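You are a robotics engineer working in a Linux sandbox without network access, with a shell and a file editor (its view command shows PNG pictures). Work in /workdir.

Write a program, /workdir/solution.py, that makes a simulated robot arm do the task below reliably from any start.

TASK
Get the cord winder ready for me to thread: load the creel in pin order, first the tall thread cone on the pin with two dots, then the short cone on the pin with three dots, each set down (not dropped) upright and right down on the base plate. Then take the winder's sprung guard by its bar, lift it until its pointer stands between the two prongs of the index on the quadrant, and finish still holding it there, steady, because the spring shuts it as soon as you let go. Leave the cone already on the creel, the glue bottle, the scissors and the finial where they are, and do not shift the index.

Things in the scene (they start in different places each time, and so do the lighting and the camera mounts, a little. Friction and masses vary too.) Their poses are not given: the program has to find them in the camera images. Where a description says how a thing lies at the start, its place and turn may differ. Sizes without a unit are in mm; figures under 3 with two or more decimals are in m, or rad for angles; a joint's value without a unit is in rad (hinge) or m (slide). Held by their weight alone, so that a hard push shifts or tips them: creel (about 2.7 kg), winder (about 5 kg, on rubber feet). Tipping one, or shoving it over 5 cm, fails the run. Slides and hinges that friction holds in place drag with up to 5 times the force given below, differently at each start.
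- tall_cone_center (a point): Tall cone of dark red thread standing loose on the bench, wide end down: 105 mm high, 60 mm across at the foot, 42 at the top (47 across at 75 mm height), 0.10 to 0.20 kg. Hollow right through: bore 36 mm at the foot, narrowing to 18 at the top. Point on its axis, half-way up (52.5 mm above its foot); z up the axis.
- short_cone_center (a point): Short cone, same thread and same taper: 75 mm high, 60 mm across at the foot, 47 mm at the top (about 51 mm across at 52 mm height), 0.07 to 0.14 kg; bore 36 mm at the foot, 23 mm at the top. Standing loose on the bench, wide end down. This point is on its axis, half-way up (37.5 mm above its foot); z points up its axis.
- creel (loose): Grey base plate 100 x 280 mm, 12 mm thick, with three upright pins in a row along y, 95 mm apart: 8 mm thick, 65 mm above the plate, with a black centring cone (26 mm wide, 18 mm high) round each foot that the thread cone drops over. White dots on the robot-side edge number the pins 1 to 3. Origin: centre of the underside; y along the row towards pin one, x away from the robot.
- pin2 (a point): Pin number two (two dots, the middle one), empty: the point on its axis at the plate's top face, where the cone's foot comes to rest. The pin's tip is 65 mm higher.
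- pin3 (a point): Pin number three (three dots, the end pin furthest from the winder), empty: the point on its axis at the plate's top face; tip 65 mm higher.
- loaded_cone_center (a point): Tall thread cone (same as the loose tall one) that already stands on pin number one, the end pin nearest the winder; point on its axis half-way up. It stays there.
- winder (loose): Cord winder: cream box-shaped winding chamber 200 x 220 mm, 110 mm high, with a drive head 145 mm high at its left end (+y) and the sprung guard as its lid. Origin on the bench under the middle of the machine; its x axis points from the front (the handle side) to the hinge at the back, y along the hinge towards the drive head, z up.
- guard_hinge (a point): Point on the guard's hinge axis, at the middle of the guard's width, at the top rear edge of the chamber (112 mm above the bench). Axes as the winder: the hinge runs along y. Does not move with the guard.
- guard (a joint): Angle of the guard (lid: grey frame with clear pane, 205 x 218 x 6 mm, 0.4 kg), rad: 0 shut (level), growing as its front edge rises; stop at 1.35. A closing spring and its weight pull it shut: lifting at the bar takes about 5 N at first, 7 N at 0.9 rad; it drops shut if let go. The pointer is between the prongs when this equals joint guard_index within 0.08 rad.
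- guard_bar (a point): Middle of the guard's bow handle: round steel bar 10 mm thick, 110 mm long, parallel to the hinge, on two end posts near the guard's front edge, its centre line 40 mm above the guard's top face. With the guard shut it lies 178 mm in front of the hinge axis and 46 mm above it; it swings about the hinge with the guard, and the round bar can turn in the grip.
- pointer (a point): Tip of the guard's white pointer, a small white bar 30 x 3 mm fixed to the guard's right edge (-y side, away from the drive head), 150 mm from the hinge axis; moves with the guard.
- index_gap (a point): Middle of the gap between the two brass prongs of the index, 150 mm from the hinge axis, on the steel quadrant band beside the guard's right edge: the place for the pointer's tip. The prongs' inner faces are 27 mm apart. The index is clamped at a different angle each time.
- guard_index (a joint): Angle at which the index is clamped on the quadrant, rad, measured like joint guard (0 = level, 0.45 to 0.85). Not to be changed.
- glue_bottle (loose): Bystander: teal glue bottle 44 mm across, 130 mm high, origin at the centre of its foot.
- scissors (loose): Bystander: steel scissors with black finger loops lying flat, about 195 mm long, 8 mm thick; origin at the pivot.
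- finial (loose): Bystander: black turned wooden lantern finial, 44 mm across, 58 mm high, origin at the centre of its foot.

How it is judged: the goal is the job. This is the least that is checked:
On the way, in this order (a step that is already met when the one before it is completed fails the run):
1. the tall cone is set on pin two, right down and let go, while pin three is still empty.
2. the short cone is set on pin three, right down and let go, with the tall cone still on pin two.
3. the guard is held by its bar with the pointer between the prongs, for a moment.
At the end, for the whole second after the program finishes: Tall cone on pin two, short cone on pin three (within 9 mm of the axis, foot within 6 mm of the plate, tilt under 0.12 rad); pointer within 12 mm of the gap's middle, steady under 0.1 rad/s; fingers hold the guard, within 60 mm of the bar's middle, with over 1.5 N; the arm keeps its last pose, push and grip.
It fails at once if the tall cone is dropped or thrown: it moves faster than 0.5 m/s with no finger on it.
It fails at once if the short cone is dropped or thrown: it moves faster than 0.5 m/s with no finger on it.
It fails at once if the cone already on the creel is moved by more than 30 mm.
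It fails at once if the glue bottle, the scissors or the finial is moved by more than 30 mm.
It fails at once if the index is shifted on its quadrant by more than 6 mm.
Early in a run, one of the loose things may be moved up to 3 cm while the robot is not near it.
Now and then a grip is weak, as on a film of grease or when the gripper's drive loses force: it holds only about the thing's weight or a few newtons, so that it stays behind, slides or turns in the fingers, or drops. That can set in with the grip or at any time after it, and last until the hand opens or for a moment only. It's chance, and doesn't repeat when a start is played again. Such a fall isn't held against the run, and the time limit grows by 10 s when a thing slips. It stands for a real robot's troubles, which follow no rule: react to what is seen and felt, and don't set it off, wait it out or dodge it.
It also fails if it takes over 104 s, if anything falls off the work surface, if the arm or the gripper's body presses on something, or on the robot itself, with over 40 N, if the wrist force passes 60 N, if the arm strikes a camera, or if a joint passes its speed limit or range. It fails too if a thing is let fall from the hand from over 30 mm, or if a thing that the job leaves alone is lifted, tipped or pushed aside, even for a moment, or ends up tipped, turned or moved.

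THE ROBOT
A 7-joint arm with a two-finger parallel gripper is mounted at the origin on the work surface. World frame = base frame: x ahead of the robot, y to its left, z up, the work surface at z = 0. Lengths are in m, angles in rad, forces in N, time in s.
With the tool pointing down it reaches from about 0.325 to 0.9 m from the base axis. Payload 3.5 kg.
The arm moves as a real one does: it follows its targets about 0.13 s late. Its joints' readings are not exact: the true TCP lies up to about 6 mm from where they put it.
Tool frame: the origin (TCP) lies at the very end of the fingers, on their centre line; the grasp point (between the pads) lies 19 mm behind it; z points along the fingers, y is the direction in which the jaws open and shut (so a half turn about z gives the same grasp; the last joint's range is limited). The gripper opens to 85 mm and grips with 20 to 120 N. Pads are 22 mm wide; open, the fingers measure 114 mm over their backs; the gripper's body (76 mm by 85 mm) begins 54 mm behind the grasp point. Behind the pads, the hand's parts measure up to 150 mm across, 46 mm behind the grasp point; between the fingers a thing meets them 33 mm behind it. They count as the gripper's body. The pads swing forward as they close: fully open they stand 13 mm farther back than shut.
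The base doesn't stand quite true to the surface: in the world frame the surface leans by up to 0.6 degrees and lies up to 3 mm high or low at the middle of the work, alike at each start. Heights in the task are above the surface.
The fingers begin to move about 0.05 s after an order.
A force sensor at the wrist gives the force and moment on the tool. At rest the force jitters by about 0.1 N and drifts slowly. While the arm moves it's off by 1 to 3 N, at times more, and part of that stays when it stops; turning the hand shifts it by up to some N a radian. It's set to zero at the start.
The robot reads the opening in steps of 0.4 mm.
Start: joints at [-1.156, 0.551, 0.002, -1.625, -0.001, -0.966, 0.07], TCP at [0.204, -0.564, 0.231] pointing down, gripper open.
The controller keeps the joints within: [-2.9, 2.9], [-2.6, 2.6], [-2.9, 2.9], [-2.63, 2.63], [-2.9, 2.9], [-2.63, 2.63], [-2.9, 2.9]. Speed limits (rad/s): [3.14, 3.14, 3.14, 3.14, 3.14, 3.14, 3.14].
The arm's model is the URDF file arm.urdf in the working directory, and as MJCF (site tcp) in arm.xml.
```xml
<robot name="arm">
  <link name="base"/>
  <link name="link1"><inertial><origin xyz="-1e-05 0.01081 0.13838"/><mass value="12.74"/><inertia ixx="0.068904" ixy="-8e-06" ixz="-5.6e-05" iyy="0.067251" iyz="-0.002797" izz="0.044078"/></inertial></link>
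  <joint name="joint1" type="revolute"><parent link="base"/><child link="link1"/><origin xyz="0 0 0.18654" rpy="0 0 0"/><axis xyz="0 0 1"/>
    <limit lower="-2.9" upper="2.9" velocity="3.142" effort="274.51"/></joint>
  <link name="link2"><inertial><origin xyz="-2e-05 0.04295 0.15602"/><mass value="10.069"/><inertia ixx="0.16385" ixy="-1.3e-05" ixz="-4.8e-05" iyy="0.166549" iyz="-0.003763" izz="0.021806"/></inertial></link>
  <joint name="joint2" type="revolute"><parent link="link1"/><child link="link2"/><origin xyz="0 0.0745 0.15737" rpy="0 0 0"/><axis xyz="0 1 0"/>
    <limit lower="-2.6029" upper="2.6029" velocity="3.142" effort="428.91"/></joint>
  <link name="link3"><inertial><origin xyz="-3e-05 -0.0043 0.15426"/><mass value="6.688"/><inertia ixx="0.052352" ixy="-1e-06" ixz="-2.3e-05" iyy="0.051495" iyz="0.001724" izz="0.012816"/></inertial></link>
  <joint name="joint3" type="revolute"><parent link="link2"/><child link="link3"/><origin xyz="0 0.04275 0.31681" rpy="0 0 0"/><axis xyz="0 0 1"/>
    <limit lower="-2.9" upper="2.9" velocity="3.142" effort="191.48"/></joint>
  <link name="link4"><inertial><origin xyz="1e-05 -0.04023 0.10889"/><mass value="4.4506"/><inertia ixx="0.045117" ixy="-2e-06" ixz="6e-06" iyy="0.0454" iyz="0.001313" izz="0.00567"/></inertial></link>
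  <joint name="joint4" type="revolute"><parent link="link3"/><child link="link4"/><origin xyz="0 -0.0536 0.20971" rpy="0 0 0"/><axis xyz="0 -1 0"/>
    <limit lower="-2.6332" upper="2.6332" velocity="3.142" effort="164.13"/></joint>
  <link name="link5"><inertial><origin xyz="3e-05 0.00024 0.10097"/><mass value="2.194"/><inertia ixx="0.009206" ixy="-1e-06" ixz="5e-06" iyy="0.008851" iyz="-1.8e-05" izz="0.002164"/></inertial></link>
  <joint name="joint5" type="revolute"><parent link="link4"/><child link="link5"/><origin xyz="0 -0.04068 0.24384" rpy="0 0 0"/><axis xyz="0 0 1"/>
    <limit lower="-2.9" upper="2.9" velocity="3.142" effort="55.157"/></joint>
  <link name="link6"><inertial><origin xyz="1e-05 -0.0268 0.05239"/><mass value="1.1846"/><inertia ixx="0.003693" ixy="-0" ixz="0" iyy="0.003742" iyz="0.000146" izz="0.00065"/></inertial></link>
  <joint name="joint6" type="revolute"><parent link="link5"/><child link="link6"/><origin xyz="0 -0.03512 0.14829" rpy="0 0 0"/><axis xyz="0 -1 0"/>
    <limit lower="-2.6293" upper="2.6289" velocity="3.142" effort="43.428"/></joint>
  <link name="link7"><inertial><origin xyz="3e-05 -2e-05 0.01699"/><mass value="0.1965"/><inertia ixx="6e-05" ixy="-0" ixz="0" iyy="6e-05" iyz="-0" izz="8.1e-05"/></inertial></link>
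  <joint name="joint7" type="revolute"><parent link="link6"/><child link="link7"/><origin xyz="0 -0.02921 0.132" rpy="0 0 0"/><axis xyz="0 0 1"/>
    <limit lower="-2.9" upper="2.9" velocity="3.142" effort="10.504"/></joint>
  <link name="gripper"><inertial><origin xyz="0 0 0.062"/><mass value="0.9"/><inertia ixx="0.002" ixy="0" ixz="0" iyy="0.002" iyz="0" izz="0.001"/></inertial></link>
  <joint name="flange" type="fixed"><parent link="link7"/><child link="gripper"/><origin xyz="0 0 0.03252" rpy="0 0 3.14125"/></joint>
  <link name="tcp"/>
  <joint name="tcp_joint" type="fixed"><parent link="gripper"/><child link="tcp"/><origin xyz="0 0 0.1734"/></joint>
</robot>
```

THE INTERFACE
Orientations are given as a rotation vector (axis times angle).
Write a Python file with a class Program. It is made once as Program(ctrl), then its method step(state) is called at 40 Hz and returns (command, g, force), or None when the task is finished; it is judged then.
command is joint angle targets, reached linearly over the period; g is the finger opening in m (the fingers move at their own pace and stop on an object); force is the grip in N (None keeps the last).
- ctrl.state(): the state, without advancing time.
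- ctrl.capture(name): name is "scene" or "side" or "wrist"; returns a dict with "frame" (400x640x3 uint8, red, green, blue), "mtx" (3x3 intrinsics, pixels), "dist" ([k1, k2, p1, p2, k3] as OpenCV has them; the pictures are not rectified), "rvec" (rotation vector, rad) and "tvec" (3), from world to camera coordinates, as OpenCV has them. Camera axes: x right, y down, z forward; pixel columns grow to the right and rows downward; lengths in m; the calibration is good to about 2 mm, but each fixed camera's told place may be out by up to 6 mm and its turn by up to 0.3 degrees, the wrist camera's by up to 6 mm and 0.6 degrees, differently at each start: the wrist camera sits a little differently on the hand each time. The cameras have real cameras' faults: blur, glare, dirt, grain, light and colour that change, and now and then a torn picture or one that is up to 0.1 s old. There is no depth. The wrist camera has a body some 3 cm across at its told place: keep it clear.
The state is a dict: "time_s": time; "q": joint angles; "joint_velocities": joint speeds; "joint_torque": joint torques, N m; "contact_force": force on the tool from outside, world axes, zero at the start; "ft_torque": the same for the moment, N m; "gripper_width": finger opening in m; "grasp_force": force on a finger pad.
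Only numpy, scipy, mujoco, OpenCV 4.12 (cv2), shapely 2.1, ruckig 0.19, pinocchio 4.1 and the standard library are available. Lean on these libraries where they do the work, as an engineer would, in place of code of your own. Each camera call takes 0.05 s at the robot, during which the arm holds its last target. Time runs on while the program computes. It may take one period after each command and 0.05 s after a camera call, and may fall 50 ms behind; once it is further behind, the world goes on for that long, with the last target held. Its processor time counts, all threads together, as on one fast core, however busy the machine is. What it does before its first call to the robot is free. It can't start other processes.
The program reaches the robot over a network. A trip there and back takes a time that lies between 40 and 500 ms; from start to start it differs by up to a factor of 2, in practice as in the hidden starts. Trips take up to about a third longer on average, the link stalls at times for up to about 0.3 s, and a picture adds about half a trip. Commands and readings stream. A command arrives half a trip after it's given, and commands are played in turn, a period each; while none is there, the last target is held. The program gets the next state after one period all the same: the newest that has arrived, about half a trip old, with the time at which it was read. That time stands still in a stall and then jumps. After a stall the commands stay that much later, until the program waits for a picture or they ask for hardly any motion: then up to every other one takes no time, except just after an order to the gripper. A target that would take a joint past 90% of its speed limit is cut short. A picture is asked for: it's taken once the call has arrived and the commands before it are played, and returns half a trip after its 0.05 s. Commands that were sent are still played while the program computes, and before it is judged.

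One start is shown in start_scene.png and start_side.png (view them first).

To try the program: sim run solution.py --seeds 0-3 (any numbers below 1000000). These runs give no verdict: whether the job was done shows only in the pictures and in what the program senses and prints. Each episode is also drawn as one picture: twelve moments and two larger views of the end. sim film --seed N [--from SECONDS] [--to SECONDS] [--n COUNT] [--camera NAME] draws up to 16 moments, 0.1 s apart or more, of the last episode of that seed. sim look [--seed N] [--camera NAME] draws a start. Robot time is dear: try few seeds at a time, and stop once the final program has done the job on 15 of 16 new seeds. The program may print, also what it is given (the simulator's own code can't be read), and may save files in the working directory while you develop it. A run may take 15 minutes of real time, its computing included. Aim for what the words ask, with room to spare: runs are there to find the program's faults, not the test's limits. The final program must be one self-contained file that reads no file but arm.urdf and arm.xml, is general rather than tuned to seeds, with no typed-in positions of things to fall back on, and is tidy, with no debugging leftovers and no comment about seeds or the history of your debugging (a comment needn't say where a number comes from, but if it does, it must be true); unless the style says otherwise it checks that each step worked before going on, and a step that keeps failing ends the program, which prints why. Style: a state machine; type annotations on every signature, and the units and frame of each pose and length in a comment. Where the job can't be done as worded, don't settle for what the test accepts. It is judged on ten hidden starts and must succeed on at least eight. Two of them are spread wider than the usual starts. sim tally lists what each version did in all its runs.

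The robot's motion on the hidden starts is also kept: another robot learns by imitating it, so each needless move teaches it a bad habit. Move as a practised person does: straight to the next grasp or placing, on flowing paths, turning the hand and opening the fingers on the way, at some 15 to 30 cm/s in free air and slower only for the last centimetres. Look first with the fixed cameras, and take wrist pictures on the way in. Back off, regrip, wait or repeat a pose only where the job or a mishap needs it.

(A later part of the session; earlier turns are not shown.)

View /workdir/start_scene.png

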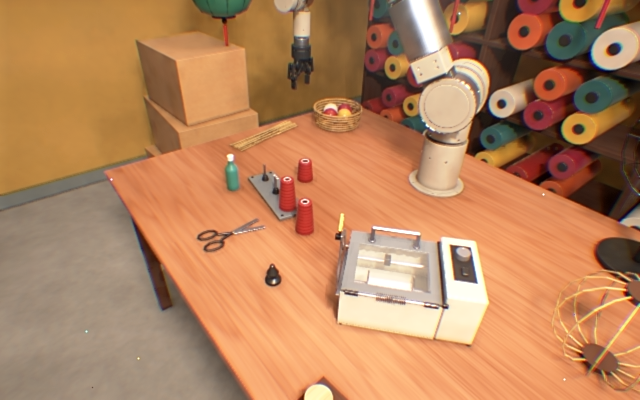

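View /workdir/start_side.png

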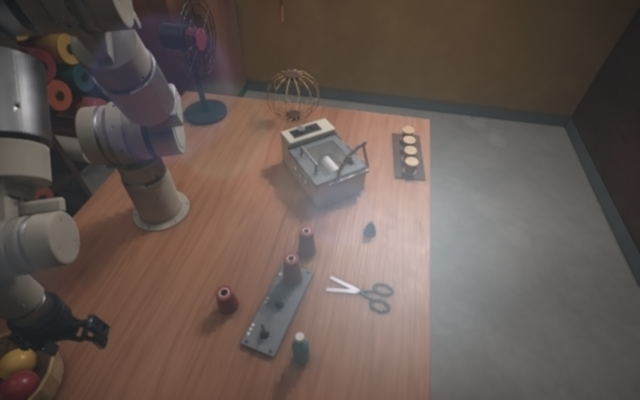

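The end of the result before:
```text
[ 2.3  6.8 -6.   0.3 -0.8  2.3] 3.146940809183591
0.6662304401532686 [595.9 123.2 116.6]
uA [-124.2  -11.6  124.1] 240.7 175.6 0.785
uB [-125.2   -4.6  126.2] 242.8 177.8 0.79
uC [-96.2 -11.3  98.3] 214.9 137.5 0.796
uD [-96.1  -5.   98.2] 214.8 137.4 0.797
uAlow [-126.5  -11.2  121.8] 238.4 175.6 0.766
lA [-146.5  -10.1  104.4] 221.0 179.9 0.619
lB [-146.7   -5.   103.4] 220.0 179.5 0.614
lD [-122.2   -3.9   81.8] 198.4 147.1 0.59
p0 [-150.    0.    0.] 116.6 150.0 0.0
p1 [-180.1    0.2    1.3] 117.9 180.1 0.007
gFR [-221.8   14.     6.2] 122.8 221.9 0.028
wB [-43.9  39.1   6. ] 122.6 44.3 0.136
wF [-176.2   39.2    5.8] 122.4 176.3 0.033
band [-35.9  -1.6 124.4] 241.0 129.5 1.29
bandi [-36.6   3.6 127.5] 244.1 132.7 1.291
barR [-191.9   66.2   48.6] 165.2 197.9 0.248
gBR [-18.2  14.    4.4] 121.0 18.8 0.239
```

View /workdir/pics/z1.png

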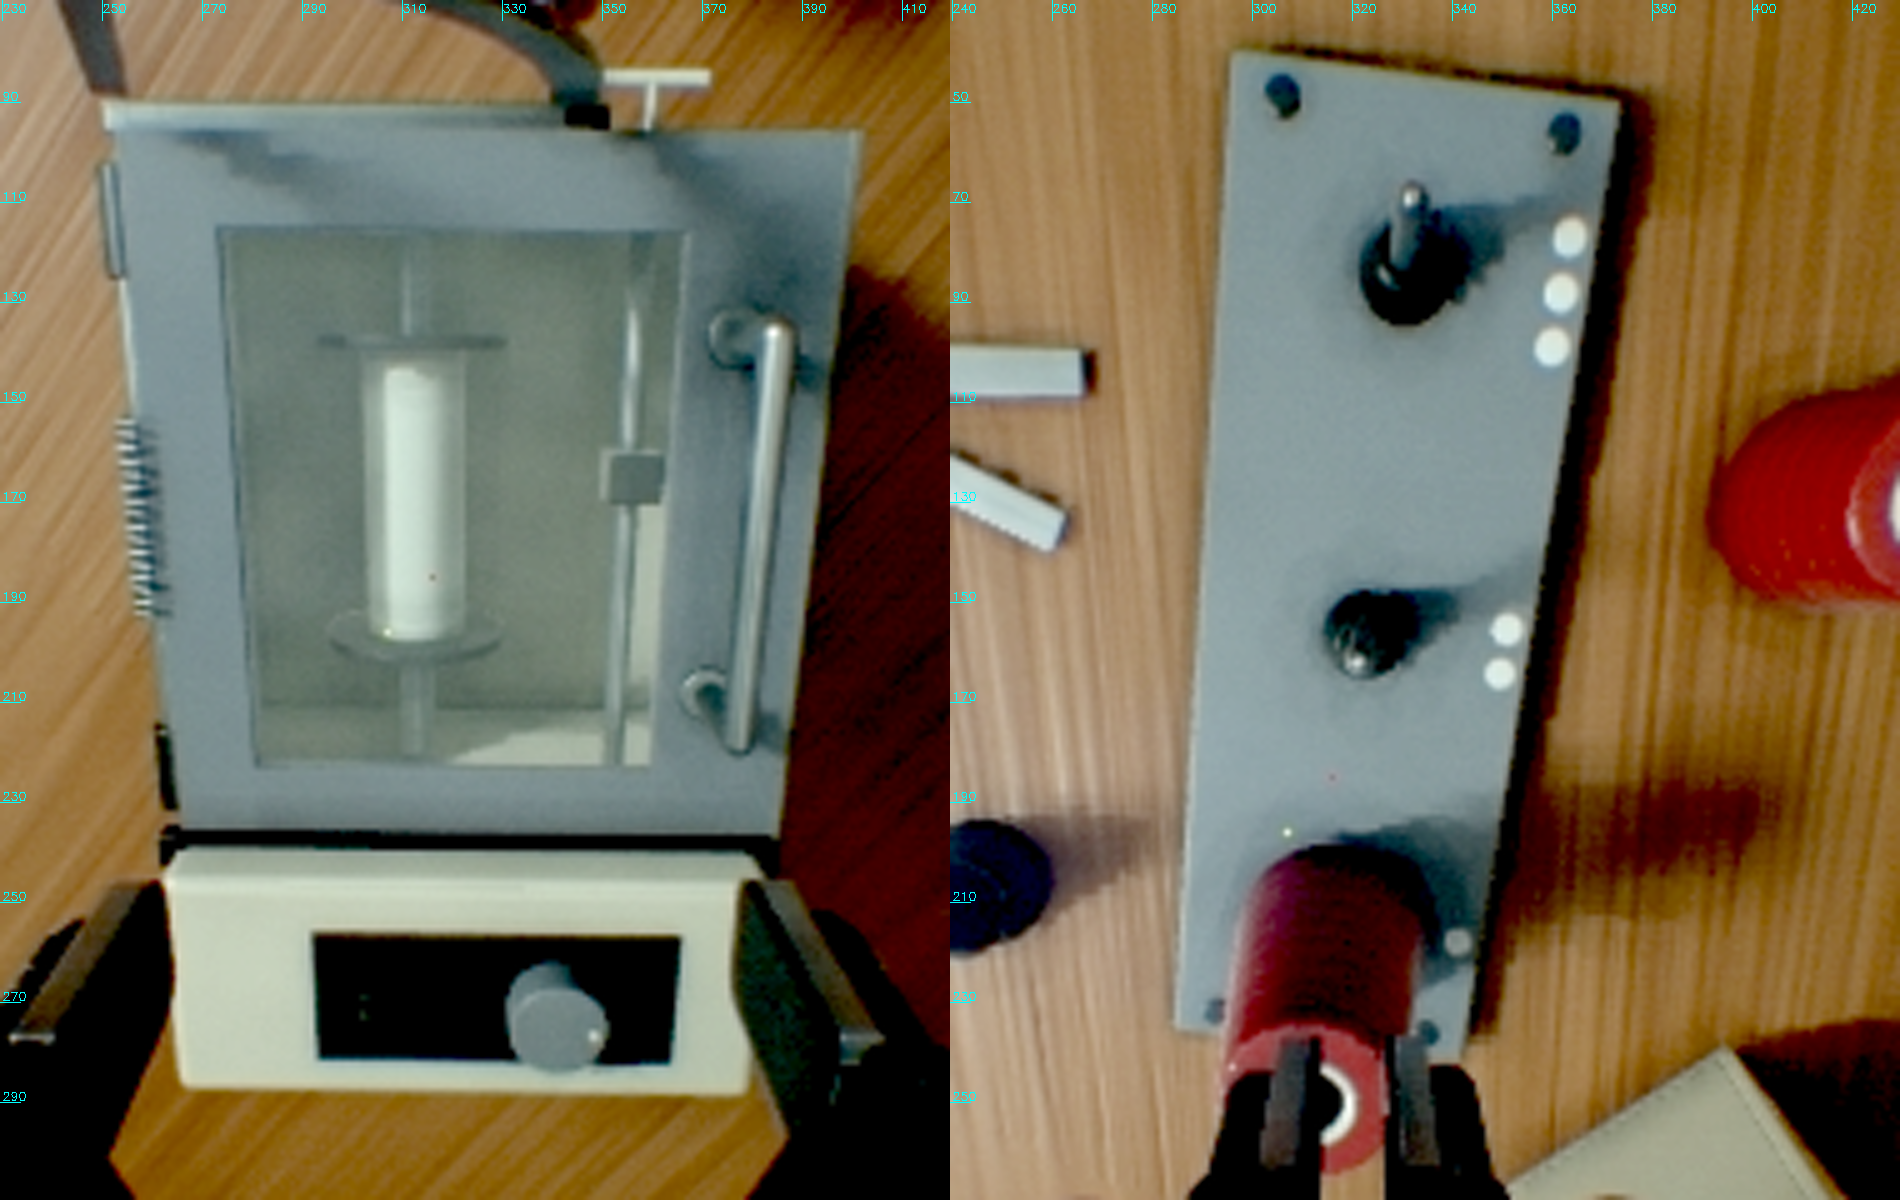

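```bash
cd /workdir; cat > dev/chroma.py <<'E'
import pickle,numpy as np,cv2
np.set_printoptions(precision=2,suppress=True)
D=[pickle.load(open(f'data/s{i}.pkl','rb')) for i in range(12)]
rows=[]
for n,box in (('scene',(150,130,400,330)),('side',(190,170,440,370)),('wrist',(0,170,250,370))):
  out=[]
  for d in D:
    f=cv2.GaussianBlur(d[n+'0']['frame'].astype(np.float32),(0,0),.8)[box[1]:box[3],box[0]:box[2]]
    a=f[...,0]-f[...,1];b=f[...,1]-f[...,2];L=f.mean(2)
    w=np.array([np.median(a),np.median(b)]);print(n,w,np.median(L));w/=np.linalg.norm(w)
    p=(a*w[1]-b*w[0])/(L+.25*np.median(L))
    out.append(np.clip(100+p*250,0,255).astype(np.uint8))
  rows+=[np.hstack(out[:6]),np.hstack(out[6:])]
cv2.imwrite('pics/z1.png',np.vstack(rows))
# fingers
ims=[cv2.resize((255*(d['wrist0']['frame'][225:335,205:445]/255.)**.5).astype(np.uint8),None,fx=4,fy=4,interpolation=cv2.INTER_CUBIC) for d in (D[0],D[7],D[10],D[3])]
cv2.imwrite('pics/z2.png',np.vstack([np.hstack(ims[:2]),np.hstack(ims[2:])])[...,::-1])
E
python dev/chroma.py | head -24
```

View /workdir/pics/z1.png

View /workdir/pics/z2.png

```text
scene [65.81 39.99] 152.78574
scene [56.46 28.9 ] 138.74756
scene [55.04 38.73] 112.301636
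scene [63.   37.82] 148.57147
scene [61.87 41.27] 143.13799
scene [58.31 38.19] 127.8385
scene [50.86 52.21] 195.0187
scene [65.34 46.26] 165.06247
scene [51.8  27.42] 116.5706
scene [66.94 42.27] 132.91905
scene [53.84 33.16] 116.075134
scene [58.77 36.94] 119.458755
side [38.33 30.7 ] 122.28625
side [38.99 32.91] 133.60202
side [35.33 25.93] 105.78006
side [36.77 28.06] 87.21494
side [28.62 27.82] 88.61067
side [46.09 35.13] 176.19452
side [24.63 21.42] 130.64244
side [15.93 13.71] 42.406193
side [28.1  29.78] 142.00945
side [33.8  20.31] 137.03284
side [18.05 10.52] 89.31715
side [41.81 32.73] 154.52176
```

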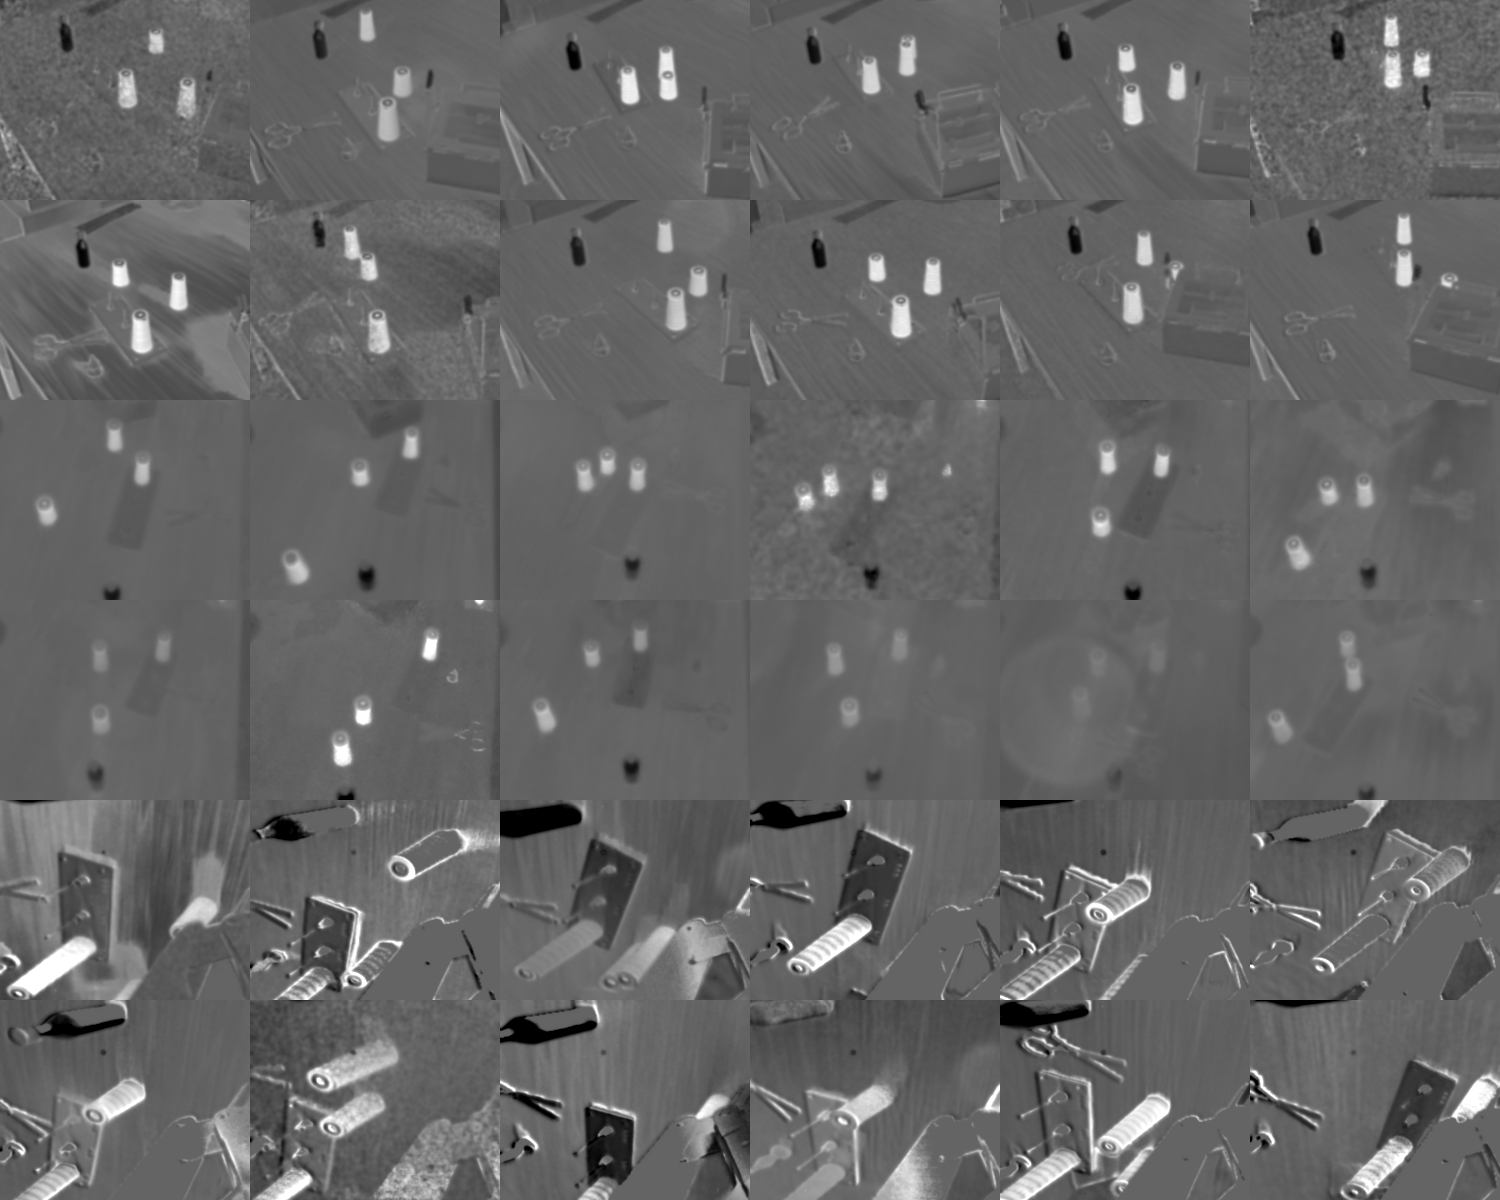

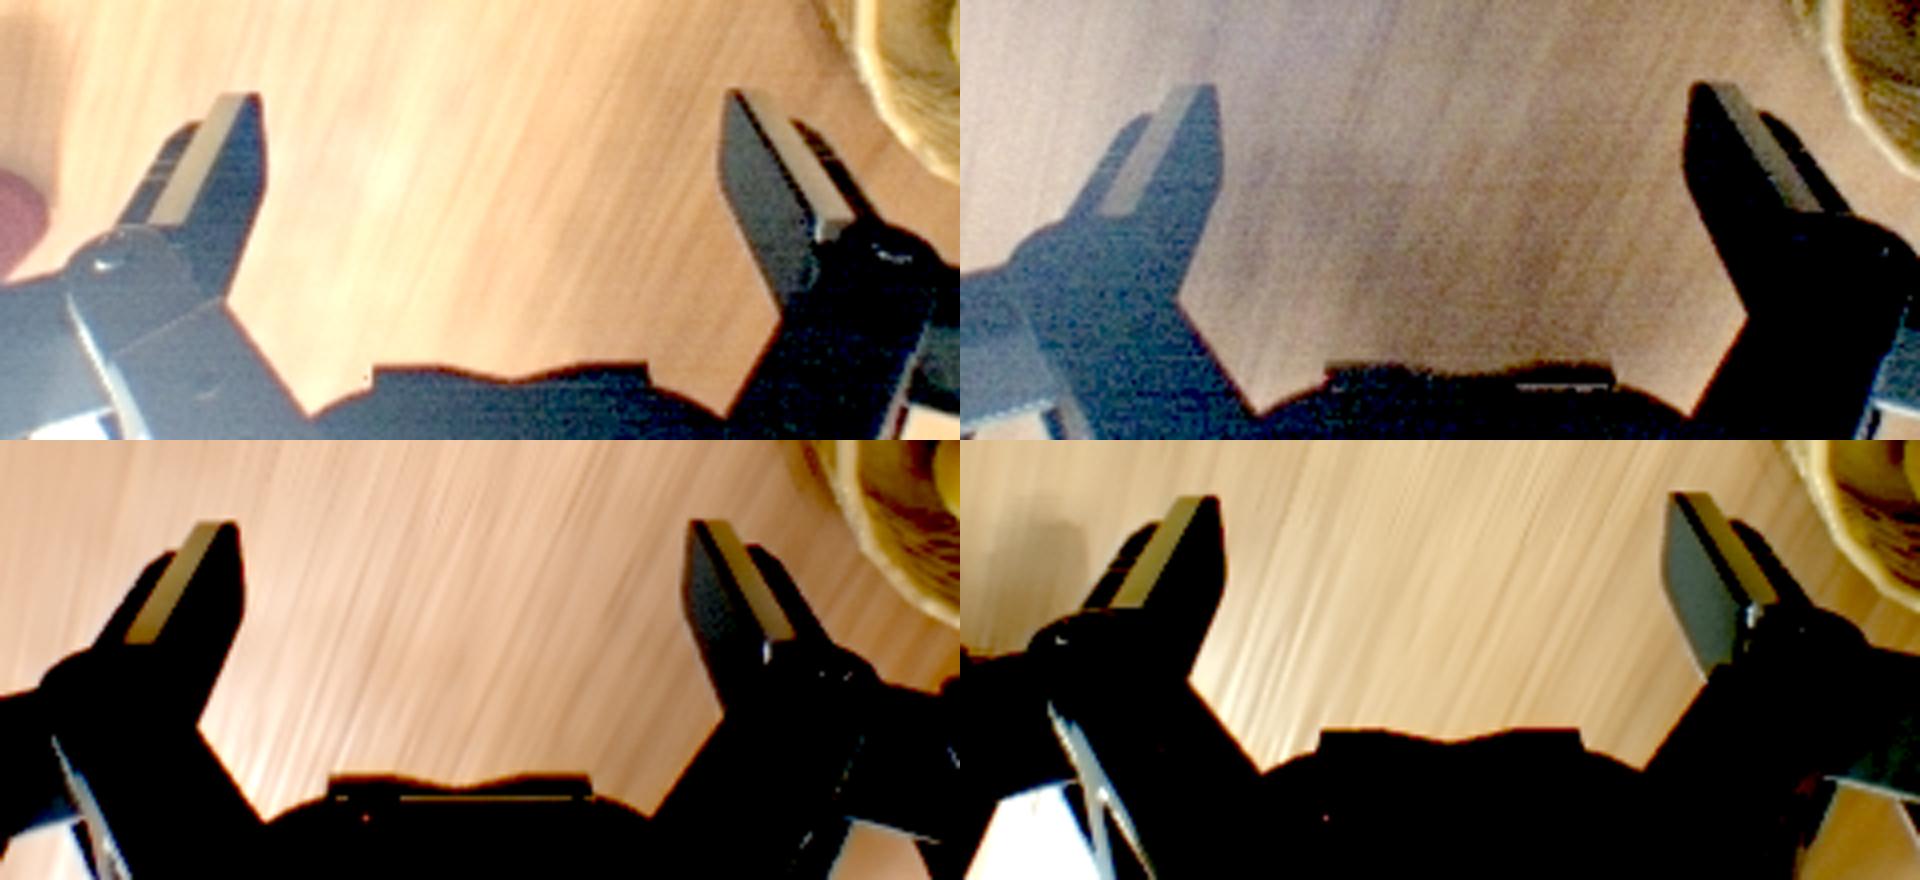

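```bash
cd /workdir; cat > dev/p1.py <<'E'
"""Load the creel with two thread cones, then lift the winder's guard to its index.

Units are m, rad, s and N; the edge models alone are written in mm. Poses are in the
world (robot base) frame unless a comment names another. Things are found by fitting
edge models to pictures: roughly in the fixed cameras, then finely in the wrist camera.
"""
from __future__ import annotations

import itertools
from collections.abc import Callable, Generator, Iterable, Sequence
from dataclasses import dataclass, replace
from enum import Enum, auto
from typing import Any

import cv2
import mujoco
import numpy as np
import ruckig
import shapely
from scipy.interpolate import BSpline
from scipy.spatial.transform import Rotation

Array = np.ndarray
Command = tuple[Array, float, float]  # joint targets (rad), opening (m), grip (N)

cv2.setNumThreads(1)

MM = 1e-3
UP = np.array([0.0, 0.0, 1.0])


# ---------------------------------------------------------------- geometry

@dataclass(frozen=True)
class Pose:
    """A frame in its parent frame: origin p (m) and rotation matrix r."""
    p: Array
    r: Array

    @staticmethod
    def level(p: Sequence[float], yaw: float = 0.0) -> Pose:
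        """Frame at p (m) with z up, turned by yaw (rad)."""
        return Pose(np.array(p, float), turn(UP * yaw))

    @property
    def yaw(self) -> float:
        return float(np.arctan2(self.r[1, 0], self.r[0, 0]))

    def to_parent(self, points: Array) -> Array:
        return np.asarray(points) @ self.r.T + self.p

    def to_local(self, points: Array) -> Array:
        return (np.asarray(points) - self.p) @ self.r

    def moved(self, step: Array) -> Pose:
        """Shifted by step[:3] (m) and turned by the rotation vector step[3:], parent axes."""
        return Pose(self.p + step[:3], turn(step[3:]) @ self.r)

    def __matmul__(self, child: Pose) -> Pose:
        return Pose(self.to_parent(child.p), self.r @ child.r)

    def inverse(self) -> Pose:
        return Pose(-self.p @ self.r, self.r.T)


def turn(rotvec: Sequence[float]) -> Array:
    """Rotation matrix of a rotation vector (rad)."""
    return cv2.Rodrigues(np.asarray(rotvec, float))[0]


def unit(v: Array) -> Array:
    return v / (np.linalg.norm(v, axis=-1, keepdims=True) + 1e-12)


def wrap(angle: float | Array) -> float | Array:
    return (angle + np.pi) % (2 * np.pi) - np.pi


def grid(*axes: Iterable[float]) -> Array:
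    """All combinations of the axes' values, one per row."""
    return np.stack(np.meshgrid(*axes, indexing="ij"), -1).reshape(-1, len(axes))


def span(half: float, step: float) -> Array:
    """Values from -half to half, step apart, zero among them."""
    n = round(half / step)
    return np.arange(-n, n + 1) * step


# ---------------------------------------------------------------- edge models
# An edge model is an (n, 2, 3) array: a point (m) and a unit tangent per sample,
# in the thing's own frame. The builders take their lengths in mm.

def polyline(*corners: Sequence[float], step: float = 8.0) -> Array:
    pieces = []
    for a, b in itertools.pairwise(np.array(corners, float)):
        n = max(1, round(np.linalg.norm(b - a) / step))
        points = a + np.outer((np.arange(n) + 0.5) / n, b - a)
        pieces.append(np.stack([points * MM, np.tile(unit(b - a), (n, 1))], 1))
    return np.concatenate(pieces)


def rectangle(x0: float, x1: float, y0: float, y1: float, z: float, step: float = 8.0) -> Array:
    return polyline((x0, y0, z), (x1, y0, z), (x1, y1, z), (x0, y1, z), (x0, y0, z), step=step)


def circle(centre: Sequence[float], radius: float, n: int) -> Array:
    a = (np.arange(n) + 0.5) * 2 * np.pi / n
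    radial = np.stack([np.cos(a), np.sin(a), 0 * a], 1)
    return np.stack([(centre + radius * radial) * MM, np.cross(UP, radial)], 1)


def placed(edges: Array, pose: Pose) -> Array:
    """The edges in the parent frame of pose."""
    return np.stack([pose.to_parent(edges[:, 0]), edges[:, 1] @ pose.r.T], 1)


def flanks(a: Sequence[float], b: Sequence[float], ra: float, rb: float, eye: Array,
           step: float = 8.0) -> Array:
    """Outline, seen from eye (m), of a round part from a to b (mm) with radii ra, rb (mm)."""
    a, b = np.array(a, float), np.array(b, float)
    axis, sight = unit(b - a), eye / MM - a
    height = sight @ axis
    across = sight - height * axis
    cos = (ra + (rb - ra) * height / np.linalg.norm(b - a)) / (np.linalg.norm(across) + 1e-9)
    if abs(cos) > 0.9:
        return np.empty((0, 2, 3))
    near, side = cos * unit(across), np.sqrt(1 - cos**2) * np.cross(axis, unit(across))
    return np.concatenate([polyline(a + ra * d, b + rb * d, step=step)
                           for d in (near + side, near - side)])


def unhidden(edges: Array, eye: Array, boxes: Iterable[Sequence[Sequence[float]]]) -> Array:
    """Mask of the samples that no box (low and high corner, mm) hides from eye (m)."""
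    seen = np.ones(len(edges), bool)
    sight = edges[:, 0] - eye + 1e-12
    for box in boxes:
        t = (np.array(box)[:, None] * MM - eye) / sight
        enter, leave = t.min(0).max(1), t.max(0).min(1)
        seen &= (enter > leave) | (enter > 1) | (leave < 0)
    return seen


Model = Callable[[Array], Array]  # eye (m, in the thing's frame) -> the edges it sees


@dataclass(frozen=True)
class Cone:
    """A thread cone, sizes in mm. Frame: centre of the foot, z up the axis."""
    name: str
    height: float
    top: float   # outer radius at the top
    bore: float  # inner radius at the top
    foot: float = 30.0

    def edges(self, eye: Array) -> Array:
        top = (0, 0, self.height)
        rim = circle((0, 0, 0), self.foot, 24)
        return np.concatenate([
            circle(top, self.bore, 16), circle(top, self.bore + 3, 16), circle(top, self.top, 24),
            rim[unit(rim[:, 0]) @ unit(eye) > -0.05],
            flanks((0, 0, 0), top, self.foot, self.top, eye)])

    def height_at(self, width: float) -> float:
        """Height above the foot (m) at which the cone is width (m) across."""
        return (self.foot * MM - width / 2) * self.height / (self.foot - self.top)


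TALL = Cone("tall cone", 105, 21, 9)
SHORT = Cone("short cone", 75, 23.5, 11.5)
BOTTLE_HEIGHT, BOTTLE_RADIUS = 0.130, 0.022  # m

# Creel frame: centre of the plate's underside, y towards pin one, x away from the robot.
PLATE_TOP, PIN_TOP = 0.012, 0.077  # m
PINS = {n: np.array([0.0, 0.095 * (2 - n), PLATE_TOP]) for n in (1, 2, 3)}  # m, creel frame
PLATE = np.concatenate([rectangle(-50, 50, -140, 140, 12)] + [
    circle((-41, 95 * (2 - n) + 14 * (k - (n - 1) / 2), 12.5), 4.5, 6)
    for n in (1, 2, 3) for k in range(n)])


def creel_edges(eye: Array, loaded: Sequence[int] = (1,)) -> Array:
    """The creel with a tall cone on each of the loaded pins."""
    bare = [PLATE]
    cones, boxes = [], []
    for n, pin in PINS.items():
        at = pin / MM
        if n in loaded:
            cones.append(placed(TALL.edges(eye - pin), Pose.level(pin)))
            boxes.append((at + (-25, -25, 1), at + (25, 25, 105)))
        else:
            bare += [circle(at, 13, 12), flanks(at + 20 * UP, at + 62 * UP, 4, 4, eye)]
    edges = np.concatenate(bare)
    return np.concatenate([edges[unhidden(edges, eye, boxes)]] + cones)


# Winder frame: on the bench under the middle of the guard, x from the handle to the
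# hinge, y towards the drive head. Sizes that the task omits were measured in pictures.
HINGE = np.array([0.100, 0.0, 0.112])  # m, winder frame
BAR = np.array([-0.178, 0.0, 0.046])   # m from the hinge with the guard shut, winder axes
WINDER_BOXES = (((-98, -108, 7), (98, 108, 115)), ((-98, 114, 7), (98, 188, 142)))  # mm
WINDER_PARTS = dict(
    guard=rectangle(-106, 98, -109, 109, 118),
    window=rectangle(-61, 71, -84, 84, 118),
    head=rectangle(-100, 100, 112, 190, 144),
    panel=rectangle(-70, 50, 126, 176, 146),
    foot=rectangle(-100, 100, -110, 190, 5),
    c1=polyline((-100, -110, 5), (-100, -110, 110)),
    c2=polyline((100, -110, 5), (100, -110, 110)),
    c3=polyline((-100, 190, 5), (-100, 190, 142)),
    c4=polyline((100, 190, 5), (100, 190, 142)),
    pointer=rectangle(-65, -35, -124.5, -121.5, 113.5),
)
WINDER = np.concatenate(list(WINDER_PARTS.values()))


def winder_edges(eye: Array) -> Array:
    """The winder with its guard shut."""
    bar = (HINGE + BAR) / MM
    edges = np.concatenate([WINDER, flanks(bar - (0, 50, 0), bar + (0, 50, 0), 5, 5, eye, 5)])
    return edges[unhidden(edges, eye, WINDER_BOXES)]


def swung(angle: float) -> Pose:
    """Frame on the hinge that has turned with the guard by angle (rad), in the winder frame."""
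    return Pose(HINGE, turn((0, angle, 0)))


def index_edges(eye: Array) -> Array:
    """The two prongs, in the frame swung(index angle)."""
    parts = []
    for z0, z1 in ((13.5, 16.5), (-16.5, -13.5)):
        x0, x1, y0, y1 = -166, -127, -134.5, -128
        edges = np.concatenate(
            [rectangle(x0, x1, y0, y1, z, step=3) for z in (z0, z1)])
        parts.append(edges[unhidden(edges, eye, [((x0 + .1, y0 + .1, z0 + .1), (x1 - .1, y1 - .1, z1 - .1))])])
    return np.concatenate(parts)


def pad_edges(eye: Array) -> Array:
    """Outline of the fully open pads as the wrist camera sees it, in the tool frame."""
    return np.concatenate([
        polyline((11, s * 49.5, -22), (11, s * 49.5, -13), (11, s * 42.5, -13),
                 (-11, s * 42.5, -13), (-11, s * 42.5, -42), step=1.5) for s in (-1, 1)])


# ---------------------------------------------------------------- pictures

class View:
    """One picture, rectified, with its camera's pose and its edge directions."""

    def __init__(self, shot: dict[str, Any], camera: Pose | None = None) -> None:
        self.k = np.array(shot["mtx"], float)
        self.camera = camera or told_camera(shot)
        self.hand: tuple[Pose, list] | None = None  # tool pose and the boxes (mm) that block the view
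        frame = shot["frame"]
        if np.any(shot["dist"]):
            frame = cv2.undistort(frame, self.k, np.array(shot["dist"], float))
        self.rgb = cv2.GaussianBlur(frame.astype(np.float32), (0, 0), 0.7)
        # Brightness and two colour differences, after a square root that lifts the shadows.
        mix = np.array([[0.25, 0.25, 0.25], [1, -1, 0], [0, 1, -1]], np.float32)
        tones = cv2.transform(cv2.sqrt(self.rgb + 4), mix)
        gx, gy = (cv2.Sobel(tones, cv2.CV_32F, *d) for d in ((1, 0), (0, 1)))
        ones = np.ones((1, 3), np.float32)
        xx, yy, xy = (cv2.transform(a * b, ones) for a, b in ((gx, gx), (gy, gy), (gx, gy)))
        strength = cv2.sqrt(xx + yy) + 1e-3
        self.floor = 2.0 * float(np.quantile(strength[::4, ::4], 0.6)) + 0.1
        # Edge strength as a vector at twice the edge normal's angle: blind to the edge's sign.
        self.sharp = cv2.merge([(xx - yy) / strength, 2 * xy / strength])
        self.soft = self.sharp / (strength + self.floor)[..., None]
        self.blurred: dict[float, Array] = {}

    def project(self, points: Array) -> Array:
        """Pixel positions of world points (m)."""
        h = self.camera.to_local(points) @ self.k.T
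        return h[..., :2] / np.maximum(h[..., 2:], 1e-3)

    def edges_seen(self, model: Model, pose: Pose) -> Array:
        """The model's samples, in its own frame, that neither it nor the hand hides."""
        edges = model(pose.to_local(self.camera.p))
        if self.hand:
            tool, boxes = self.hand
            edges = edges[unhidden(placed(edges, tool.inverse() @ pose),
                                   tool.to_local(self.camera.p), boxes)]
        return edges

    def support(self, edges: Array, shifts: Array, blur: float) -> Array:
        """How well world edges lie on the picture's (0 to 1), for each shift (m); blur in px."""
        if len(edges) == 0:
            return np.zeros(len(shifts))
        if blur not in self.blurred:
            wide = cv2.blur(self.soft, (int(8 * blur) + 9,) * 2)  # wood grain
            self.blurred[blur] = cv2.GaussianBlur(self.soft, (0, 0), blur) - wide
        to_pixels = self.camera.r @ self.k.T
        points, tangents, moves = (np.float32(a @ to_pixels).T for a in
                                   (edges[:, 0] - self.camera.p, edges[:, 1], shifts))
        out = []
        for part in np.array_split(moves, len(shifts) // 400 + 1, axis=1):
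            u, v, depth = part[:, :, None] + points[:, None]
            depth = np.maximum(depth, 1e-3)
            u, v = u / depth, v / depth
            du, dv = tangents[0] - u * tangents[2], tangents[1] - v * tangents[2]
            field = cv2.remap(self.blurred[blur], u, v, cv2.INTER_LINEAR)
            along = field[..., 0] * (dv * dv - du * du) - field[..., 1] * (2 * du * dv)
            out.append((along / (du * du + dv * dv + 1e-9)).mean(1))
        return np.concatenate(out)

    def search(self, model: Model, pose: Pose, reach: float, step: float,
               yaws: Iterable[float] = (0.0,), blur: float = 1.5) -> Pose:
        """The best supported pose within reach (m) of pose, turned by one of yaws (rad)."""
        shifts = grid(span(reach, step), span(reach, step), [0.0])
        edges = self.edges_seen(model, pose)
        turned = [Pose(pose.p, turn(UP * yaw) @ pose.r) for yaw in yaws]
        scores = np.array([self.support(placed(edges, t), shifts, blur) for t in turned])
        i, j = np.unravel_index(scores.argmax(), scores.shape)
        return Pose(pose.p + shifts[j], turned[i].r)

    def fit(self, model: Model, pose: Pose, doubt: Sequence[float],
            reaches: Sequence[float] = (4, 3, 2, 2)) -> tuple[Pose, float]:
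        """Pull the model onto the nearest edges; return its pose and the share that found one.

        doubt: how far pose may be out along (m) and about (rad) the world axes.
        reaches: how far (px) to look across each sample in each round.
        """
        doubt = np.array(doubt, float)
        total = np.zeros(6)  # the correction so far, in units of doubt
        share = 0.0
        for reach in reaches:
            edges = placed(self.edges_seen(model, pose), pose)
            at = self.project(edges[:, 0])
            inside = np.all((at > 4) & (at < np.array(self.rgb.shape[1::-1]) - 5), 1)
            if inside.sum() < 12:
                return pose, 0.0
            (points, tangents), at = edges[inside].transpose(1, 0, 2), at[inside]
            normal = unit(self.project(points + MM * tangents) - at)[:, ::-1] * (1, -1)
            offsets = span(reach + 0.25, 0.25)
            probes = np.float32(at[:, None] + offsets[:, None] * normal[:, None])
            field = cv2.remap(self.sharp, probes, None, cv2.INTER_CUBIC)
            nx, ny = normal.T[..., None]
            profile = field[..., 0] * (nx * nx - ny * ny) + field[..., 1] * 2 * nx * ny
            mid = profile[:, 1:-1]
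            peaks = np.where((mid >= profile[:, :-2]) & (mid >= profile[:, 2:]) & (mid > 0), mid, 0)
            peaks = peaks / (peaks + self.floor)
            best = (peaks * np.exp(-0.5 * (offsets[1:-1] / reach) ** 2)).argmax(1)
            gap, trust = offsets[1:-1][best], peaks[np.arange(len(best)), best]
            motions = [np.tile(a, (len(points), 1)) for a in np.eye(3)]
            motions += [np.cross(a, points - pose.p) for a in np.eye(3)]
            jacobian = np.stack([((self.project(points + 1e-4 * m) - at) * normal).sum(1) / 1e-4
                                 for m in motions], 1) * doubt
            step = np.zeros(6)
            for _ in range(6):
                miss = gap - jacobian @ step
                weighted = jacobian.T * (trust**2 / (1 + (miss / (0.35 * reach)) ** 2))
                step = np.linalg.solve(weighted @ jacobian + np.eye(6), weighted @ gap - total)
            total += step
            pose = pose.moved(step * doubt)
            share = float(np.mean((trust > 0.35) & (np.abs(miss) < 1.0)))
        return pose, share

    def redness(self) -> Array:
        """Colour across the bench's hue, in units of its spread: red above 0, teal below."""
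        red, green, blue = cv2.split(self.rgb)
        light = (red + green + blue) / 3
        bench = self.project(WORK_AREA[::40]).astype(np.float32)[None]
        a, b, typical = (float(np.median(cv2.remap(c, bench, None, cv2.INTER_NEAREST)))
                         for c in (red - green, green - blue, light))
        tint = ((red - green) * b - (green - blue) * a) / (light + 0.25 * typical + 1)
        tint = cv2.GaussianBlur(tint, (0, 0), 1.2)
        tint -= cv2.blur(tint, (61, 61))
        spread = np.quantile(np.abs(cv2.remap(tint, bench, None, cv2.INTER_NEAREST)), 0.7)
        return np.tanh(tint / (8 * float(spread) + 1e-6))


def told_camera(shot: dict[str, Any]) -> Pose:
    """The camera's pose as the robot reports it."""
    return Pose(np.array(shot["tvec"], float).ravel(), turn(np.ravel(shot["rvec"]))).inverse()


# ---------------------------------------------------------------- finding things

def bench_points(step: float) -> Array:
    """Points (m) on the bench ahead of the robot and within its reach, step (m) apart."""
    points = grid(np.arange(0.2, 0.9, step), span(0.6, step), [0.0])
    distance = np.linalg.norm(points, axis=1)
    return points[(distance > 0.3) & (distance < 0.9)]


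WORK_AREA = bench_points(0.006)
ROUGH = (0.01, 0.01, 0, 0, 0, 0.05)  # doubt of a thing on the bench in a fixed camera (m, rad)


def blob_scores(view: View, tint: Array, feet: Array, height: float, radius: float) -> Array:
    """How much an upright thing (height, radius in m) on each of feet (m) stands out in tint."""
    sight = unit((feet - view.camera.p) * (1, 1, 0))
    side = np.cross(UP, sight) * radius
    inner = [feet + UP * height * h + side * s for h in (0.05, 0.35, 0.65, 0.9) for s in (-0.6, 0.6)]
    outer = [feet + UP * height * h + side * s for h in (0.2, 0.7) for s in (-1.6, 1.6)]
    outer += [feet + UP * height + sight * radius * 1.6, feet - sight * radius * 1.8]
    inside, outside = (cv2.remap(tint, np.float32(view.project(np.array(p))), None,
                                 cv2.INTER_LINEAR).mean(0) for p in (inner, outer))
    return inside - 0.7 * outside


def peaks_of(points: Array, scores: Array, count: int, apart: float) -> list[int]:
    """Indices of the count best points that lie at least apart (m) from each other."""
    scores, found = scores.copy(), []
    for _ in range(count):
        found.append(int(scores.argmax()))
        scores[np.linalg.norm(points - points[found[-1]], axis=1) < apart] = -np.inf
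    return found


def agreed(views: Sequence[View], model: Model, pose: Pose) -> tuple[Pose, float]:
    """Fit in each fixed camera apart, as each is a little out, and average the poses."""
    fits = [v.fit(model, v.search(model, pose, 0.012, 0.003, blur=1.0), ROUGH, (3, 2, 2)) for v in views]
    weights = np.array([share**4 + 1e-6 for _, share in fits])
    p = np.average([f.p for f, _ in fits], 0, weights)
    yaw = pose.yaw + np.average([wrap(f.yaw - pose.yaw) for f, _ in fits], 0, weights)
    return Pose.level(p, yaw), float(np.mean([share for _, share in fits]))


def find_winder(views: Sequence[View]) -> tuple[Pose, float]:
    """Search the bench for the winder with its handle more or less towards the robot."""
    spots = bench_points(0.014)
    bearing = np.arctan2(spots[:, 1], spots[:, 0])
    trials = []
    for yaw in span(1.8, 0.1):
        near = spots[np.abs(bearing - yaw) < 1.0]
        middle = Pose.level(near.mean(0), yaw)
        score = sum(v.support(placed(v.edges_seen(winder_edges, middle)[::3], Pose.level((0, 0, 0), yaw)),
                              near, 2.5) for v in views)
        trials.append((score.max(), Pose.level(near[score.argmax()], yaw)))
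    trials.sort(key=lambda t: -t[0])
    return max((agreed(views, winder_edges, pose) for _, pose in trials[:4]), key=lambda f: f[1])


def find_cones(views: Sequence[View], tints: Sequence[Array]) -> list[Array]:
    """Feet (m) of the three red upright things that both fixed cameras see best."""
    each = [blob_scores(v, t, WORK_AREA, 0.095, 0.026) for v, t in zip(views, tints)]
    score = np.sum(each, 0) + 2 * np.min(each, 0)
    return [WORK_AREA[i] for i in peaks_of(WORK_AREA, score, 5, 0.06)], score
E
cat > dev/t1.py <<'E'
import sys,pickle,time;sys.path.insert(0,'dev')
from p1 import *
np.set_printoptions(precision=3,suppress=True,linewidth=160)
D=[pickle.load(open(f'data/s{i}.pkl','rb')) for i in range(12)]
def draw(v,items,c,w,h,s):
    u=v.project(c).astype(int);x0,y0=np.clip(u[0]-w//2,0,640-w),np.clip(u[1]-h//2,0,400-h)
    im=cv2.resize((255*(v.rgb[y0:y0+h,x0:x0+w]/255)**.7).astype(np.uint8),None,fx=s,fy=s,interpolation=cv2.INTER_CUBIC)
    for m,p in items:
        for q in v.project(placed(v.edges_seen(m,p),p)[:,0]): cv2.circle(im,tuple(np.round((q-(x0,y0)+.5)*s-.5).astype(int)),1,(0,255,0),-1)
    return im
if __name__=='__main__':
  for i,d in enumerate(D):
    t=time.time();V=[View(d['scene0']),View(d['side0'])];t1=time.time()
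    w,s=find_winder(V);t2=time.time()
    T=[v.redness() for v in V];c,sc=find_cones(V,T);t3=time.time()
    print(i,w.p,round(w.yaw,3),round(s,2),np.diff([t,t1,t2,t3]),[(tuple(np.round(x[:2],3).tolist()),round(float(sc[np.all(WORK_AREA==x,1)][0]),2)) for x in c])
    for v in V:
        f,s=v.fit(winder_edges,w,ROUGH);print('   ',f.p,round(f.yaw,3),round(s,2),end='')
    v=View(d['wrist0']);import survey;tool=Pose(*survey.fk(d['state']['q']))
    f,s=v.fit(pad_edges,v.search(pad_edges,tool,.009,.001,blur=1.),(.004,.004,.004,0,0,0),(3,2,2));print('  pads',tool.to_local(f.p)*1e3,round(s,2))
E
export OMP_NUM_THREADS=1 OPENBLAS_NUM_THREADS=1; python dev/t1.py
```

```text
0 [0.49  0.267 0.   ] 0.573 0.58 [0.058 0.863 0.083] [((0.638, -0.084), 4.0), ((0.518, 0.048), 3.58), ((0.392, -0.27), 3.44), ((0.692, -0.474), 1.2), ((0.584, -0.486), 1.12)]
    [0.48  0.265 0.   ] 0.592 0.5    [0.493 0.268 0.   ] 0.568 0.67  pads [-1.83   1.94  -4.288] 0.72
1 [0.546 0.24  0.   ] 0.661 0.65 [0.034 0.862 0.065] [((0.434, -0.426), 3.85), ((0.674, 0.03), 3.58), ((0.53, -0.09), 3.17), ((0.572, -0.438), 1.1), ((0.68, -0.42), 1.02)]
    [0.547 0.239 0.   ] 0.671 0.6    [0.544 0.241 0.   ] 0.656 0.67  pads [-1.645 -3.917 -3.322] 0.74
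2 [0.548 0.294 0.   ] 0.765 0.72 [0.028 0.889 0.068] [((0.638, -0.108), 4.29), ((0.53, -0.06), 3.66), ((0.47, -0.138), 3.57), ((0.62, -0.396), 1.1), ((0.734, -0.384), 1.05)]
    [0.543 0.295 0.   ] 0.773 0.71    [0.555 0.294 0.   ] 0.764 0.72  pads [-3.392  0.713 -2.451] 0.72
3 [0.553 0.232 0.   ] 1.169 0.62 [0.029 0.972 0.061] [((0.59, -0.156), 3.75), ((0.428, -0.168), 3.6), ((0.374, -0.24), 2.91), ((0.584, -0.438), 0.99), ((0.692, -0.42), 0.82)]
    [0.549 0.228 0.   ] 1.178 0.61    [0.555 0.236 0.   ] 1.16 0.64  pads [ 0.266 -0.135  1.46 ] 0.7
4 [0.513 0.225 0.   ] 0.735 0.63 [0.026 0.957 0.063] [((0.68, -0.03), 4.37), ((0.506, -0.048), 4.0), ((0.542, -0.264), 3.59), ((0.62, -0.456), 1.23), ((0.722, -0.456), 1.09)]
    [0.51  0.226 0.   ] 0.739 0.6    [0.515 0.225 0.   ] 0.728 0.69  pads [-0.843 -0.173 -5.336] 0.93
5 [0.565 0.224 0.   ] 0.912 0.55 [0.031 0.989 0.076] [((0.416, -0.384), 3.61), ((0.44, -0.168), 3.51), ((0.554, -0.168), 3.5), ((0.56, -0.42), 1.04), ((0.668, -0.414), 0.98)]
    [0.56  0.218 0.   ] 0.922 0.52    [0.566 0.227 0.   ] 0.911 0.57  pads [ 4.544  1.416 -0.344] 0.7
6 [0.457 0.319 0.   ] 1.091 0.54 [0.028 1.066 0.093] [((0.686, 0.036), 3.81), ((0.482, -0.042), 3.67), ((0.554, -0.258), 2.84), ((0.62, -0.48), 1.24), ((0.53, -0.45), 1.09)]
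    [0.46 0.32 0.  ] 1.102 0.46    [0.456 0.319 0.   ] 1.088 0.63  pads [-0.536 -2.216 -3.515] 0.72
7 [0.507 0.324 0.   ] 1.029 0.64 [0.032 1.067 0.082] [((0.554, -0.36), 3.83), ((0.728, 0.06), 3.73), ((0.578, -0.216), 3.46), ((0.728, 0.12), 1.08), ((0.662, -0.48), 1.05)]
    [0.504 0.316 0.   ] 1.039 0.6    [0.508 0.327 0.   ] 1.03 0.73  pads [-4.881  4.643  0.967] 0.47
8 [0.474 0.282 0.   ] 0.718 0.6 [0.036 0.988 0.052] [((0.356, -0.282), 3.82), ((0.584, 0.054), 3.47), ((0.434, -0.03), 3.17), ((0.692, -0.396), 1.14), ((0.584, -0.402), 1.12)]
    [0.467 0.28  0.   ] 0.716 0.59    [0.478 0.282 0.   ] 0.721 0.63  pads [ 0.788 -1.598 -3.951] 0.73
9 [0.507 0.278 0.   ] 1.237 0.66 [0.029 0.931 0.073] [((0.452, -0.066), 3.95), ((0.554, -0.228), 3.56), ((0.65, 0.042), 3.26), ((0.62, -0.012), 1.14), ((0.62, -0.426), 0.89)]
    [0.506 0.277 0.   ] 1.246 0.61    [0.507 0.278 0.   ] 1.226 0.67  pads [ 0.525  2.435 -4.382] 0.74
10 [0.536 0.159 0.   ] 0.711 0.65 [0.032 0.999 0.088] [((0.68, -0.012), 2.76), ((0.488, -0.228), 2.47), ((0.488, -0.054), 1.49), ((0.596, -0.426), 1.09), ((0.626, -0.366), 0.92)]
    [0.539 0.156 0.   ] 0.72 0.62    [0.535 0.16  0.   ] 0.707 0.71  pads [-2.765 -3.722 -0.181] 0.73
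11 [0.553 0.21  0.   ] 0.572 0.62 [0.038 1.134 0.073] [((0.5, -0.12), 3.85), ((0.338, -0.336), 3.81), ((0.44, 0.012), 2.03), ((0.692, -0.456), 0.98), ((0.584, -0.48), 0.96)]
    [0.551 0.207 0.   ] 0.591 0.58    [0.555 0.213 0.   ] 0.576 0.67  pads [-3.706  1.613 -0.924] 0.78
```

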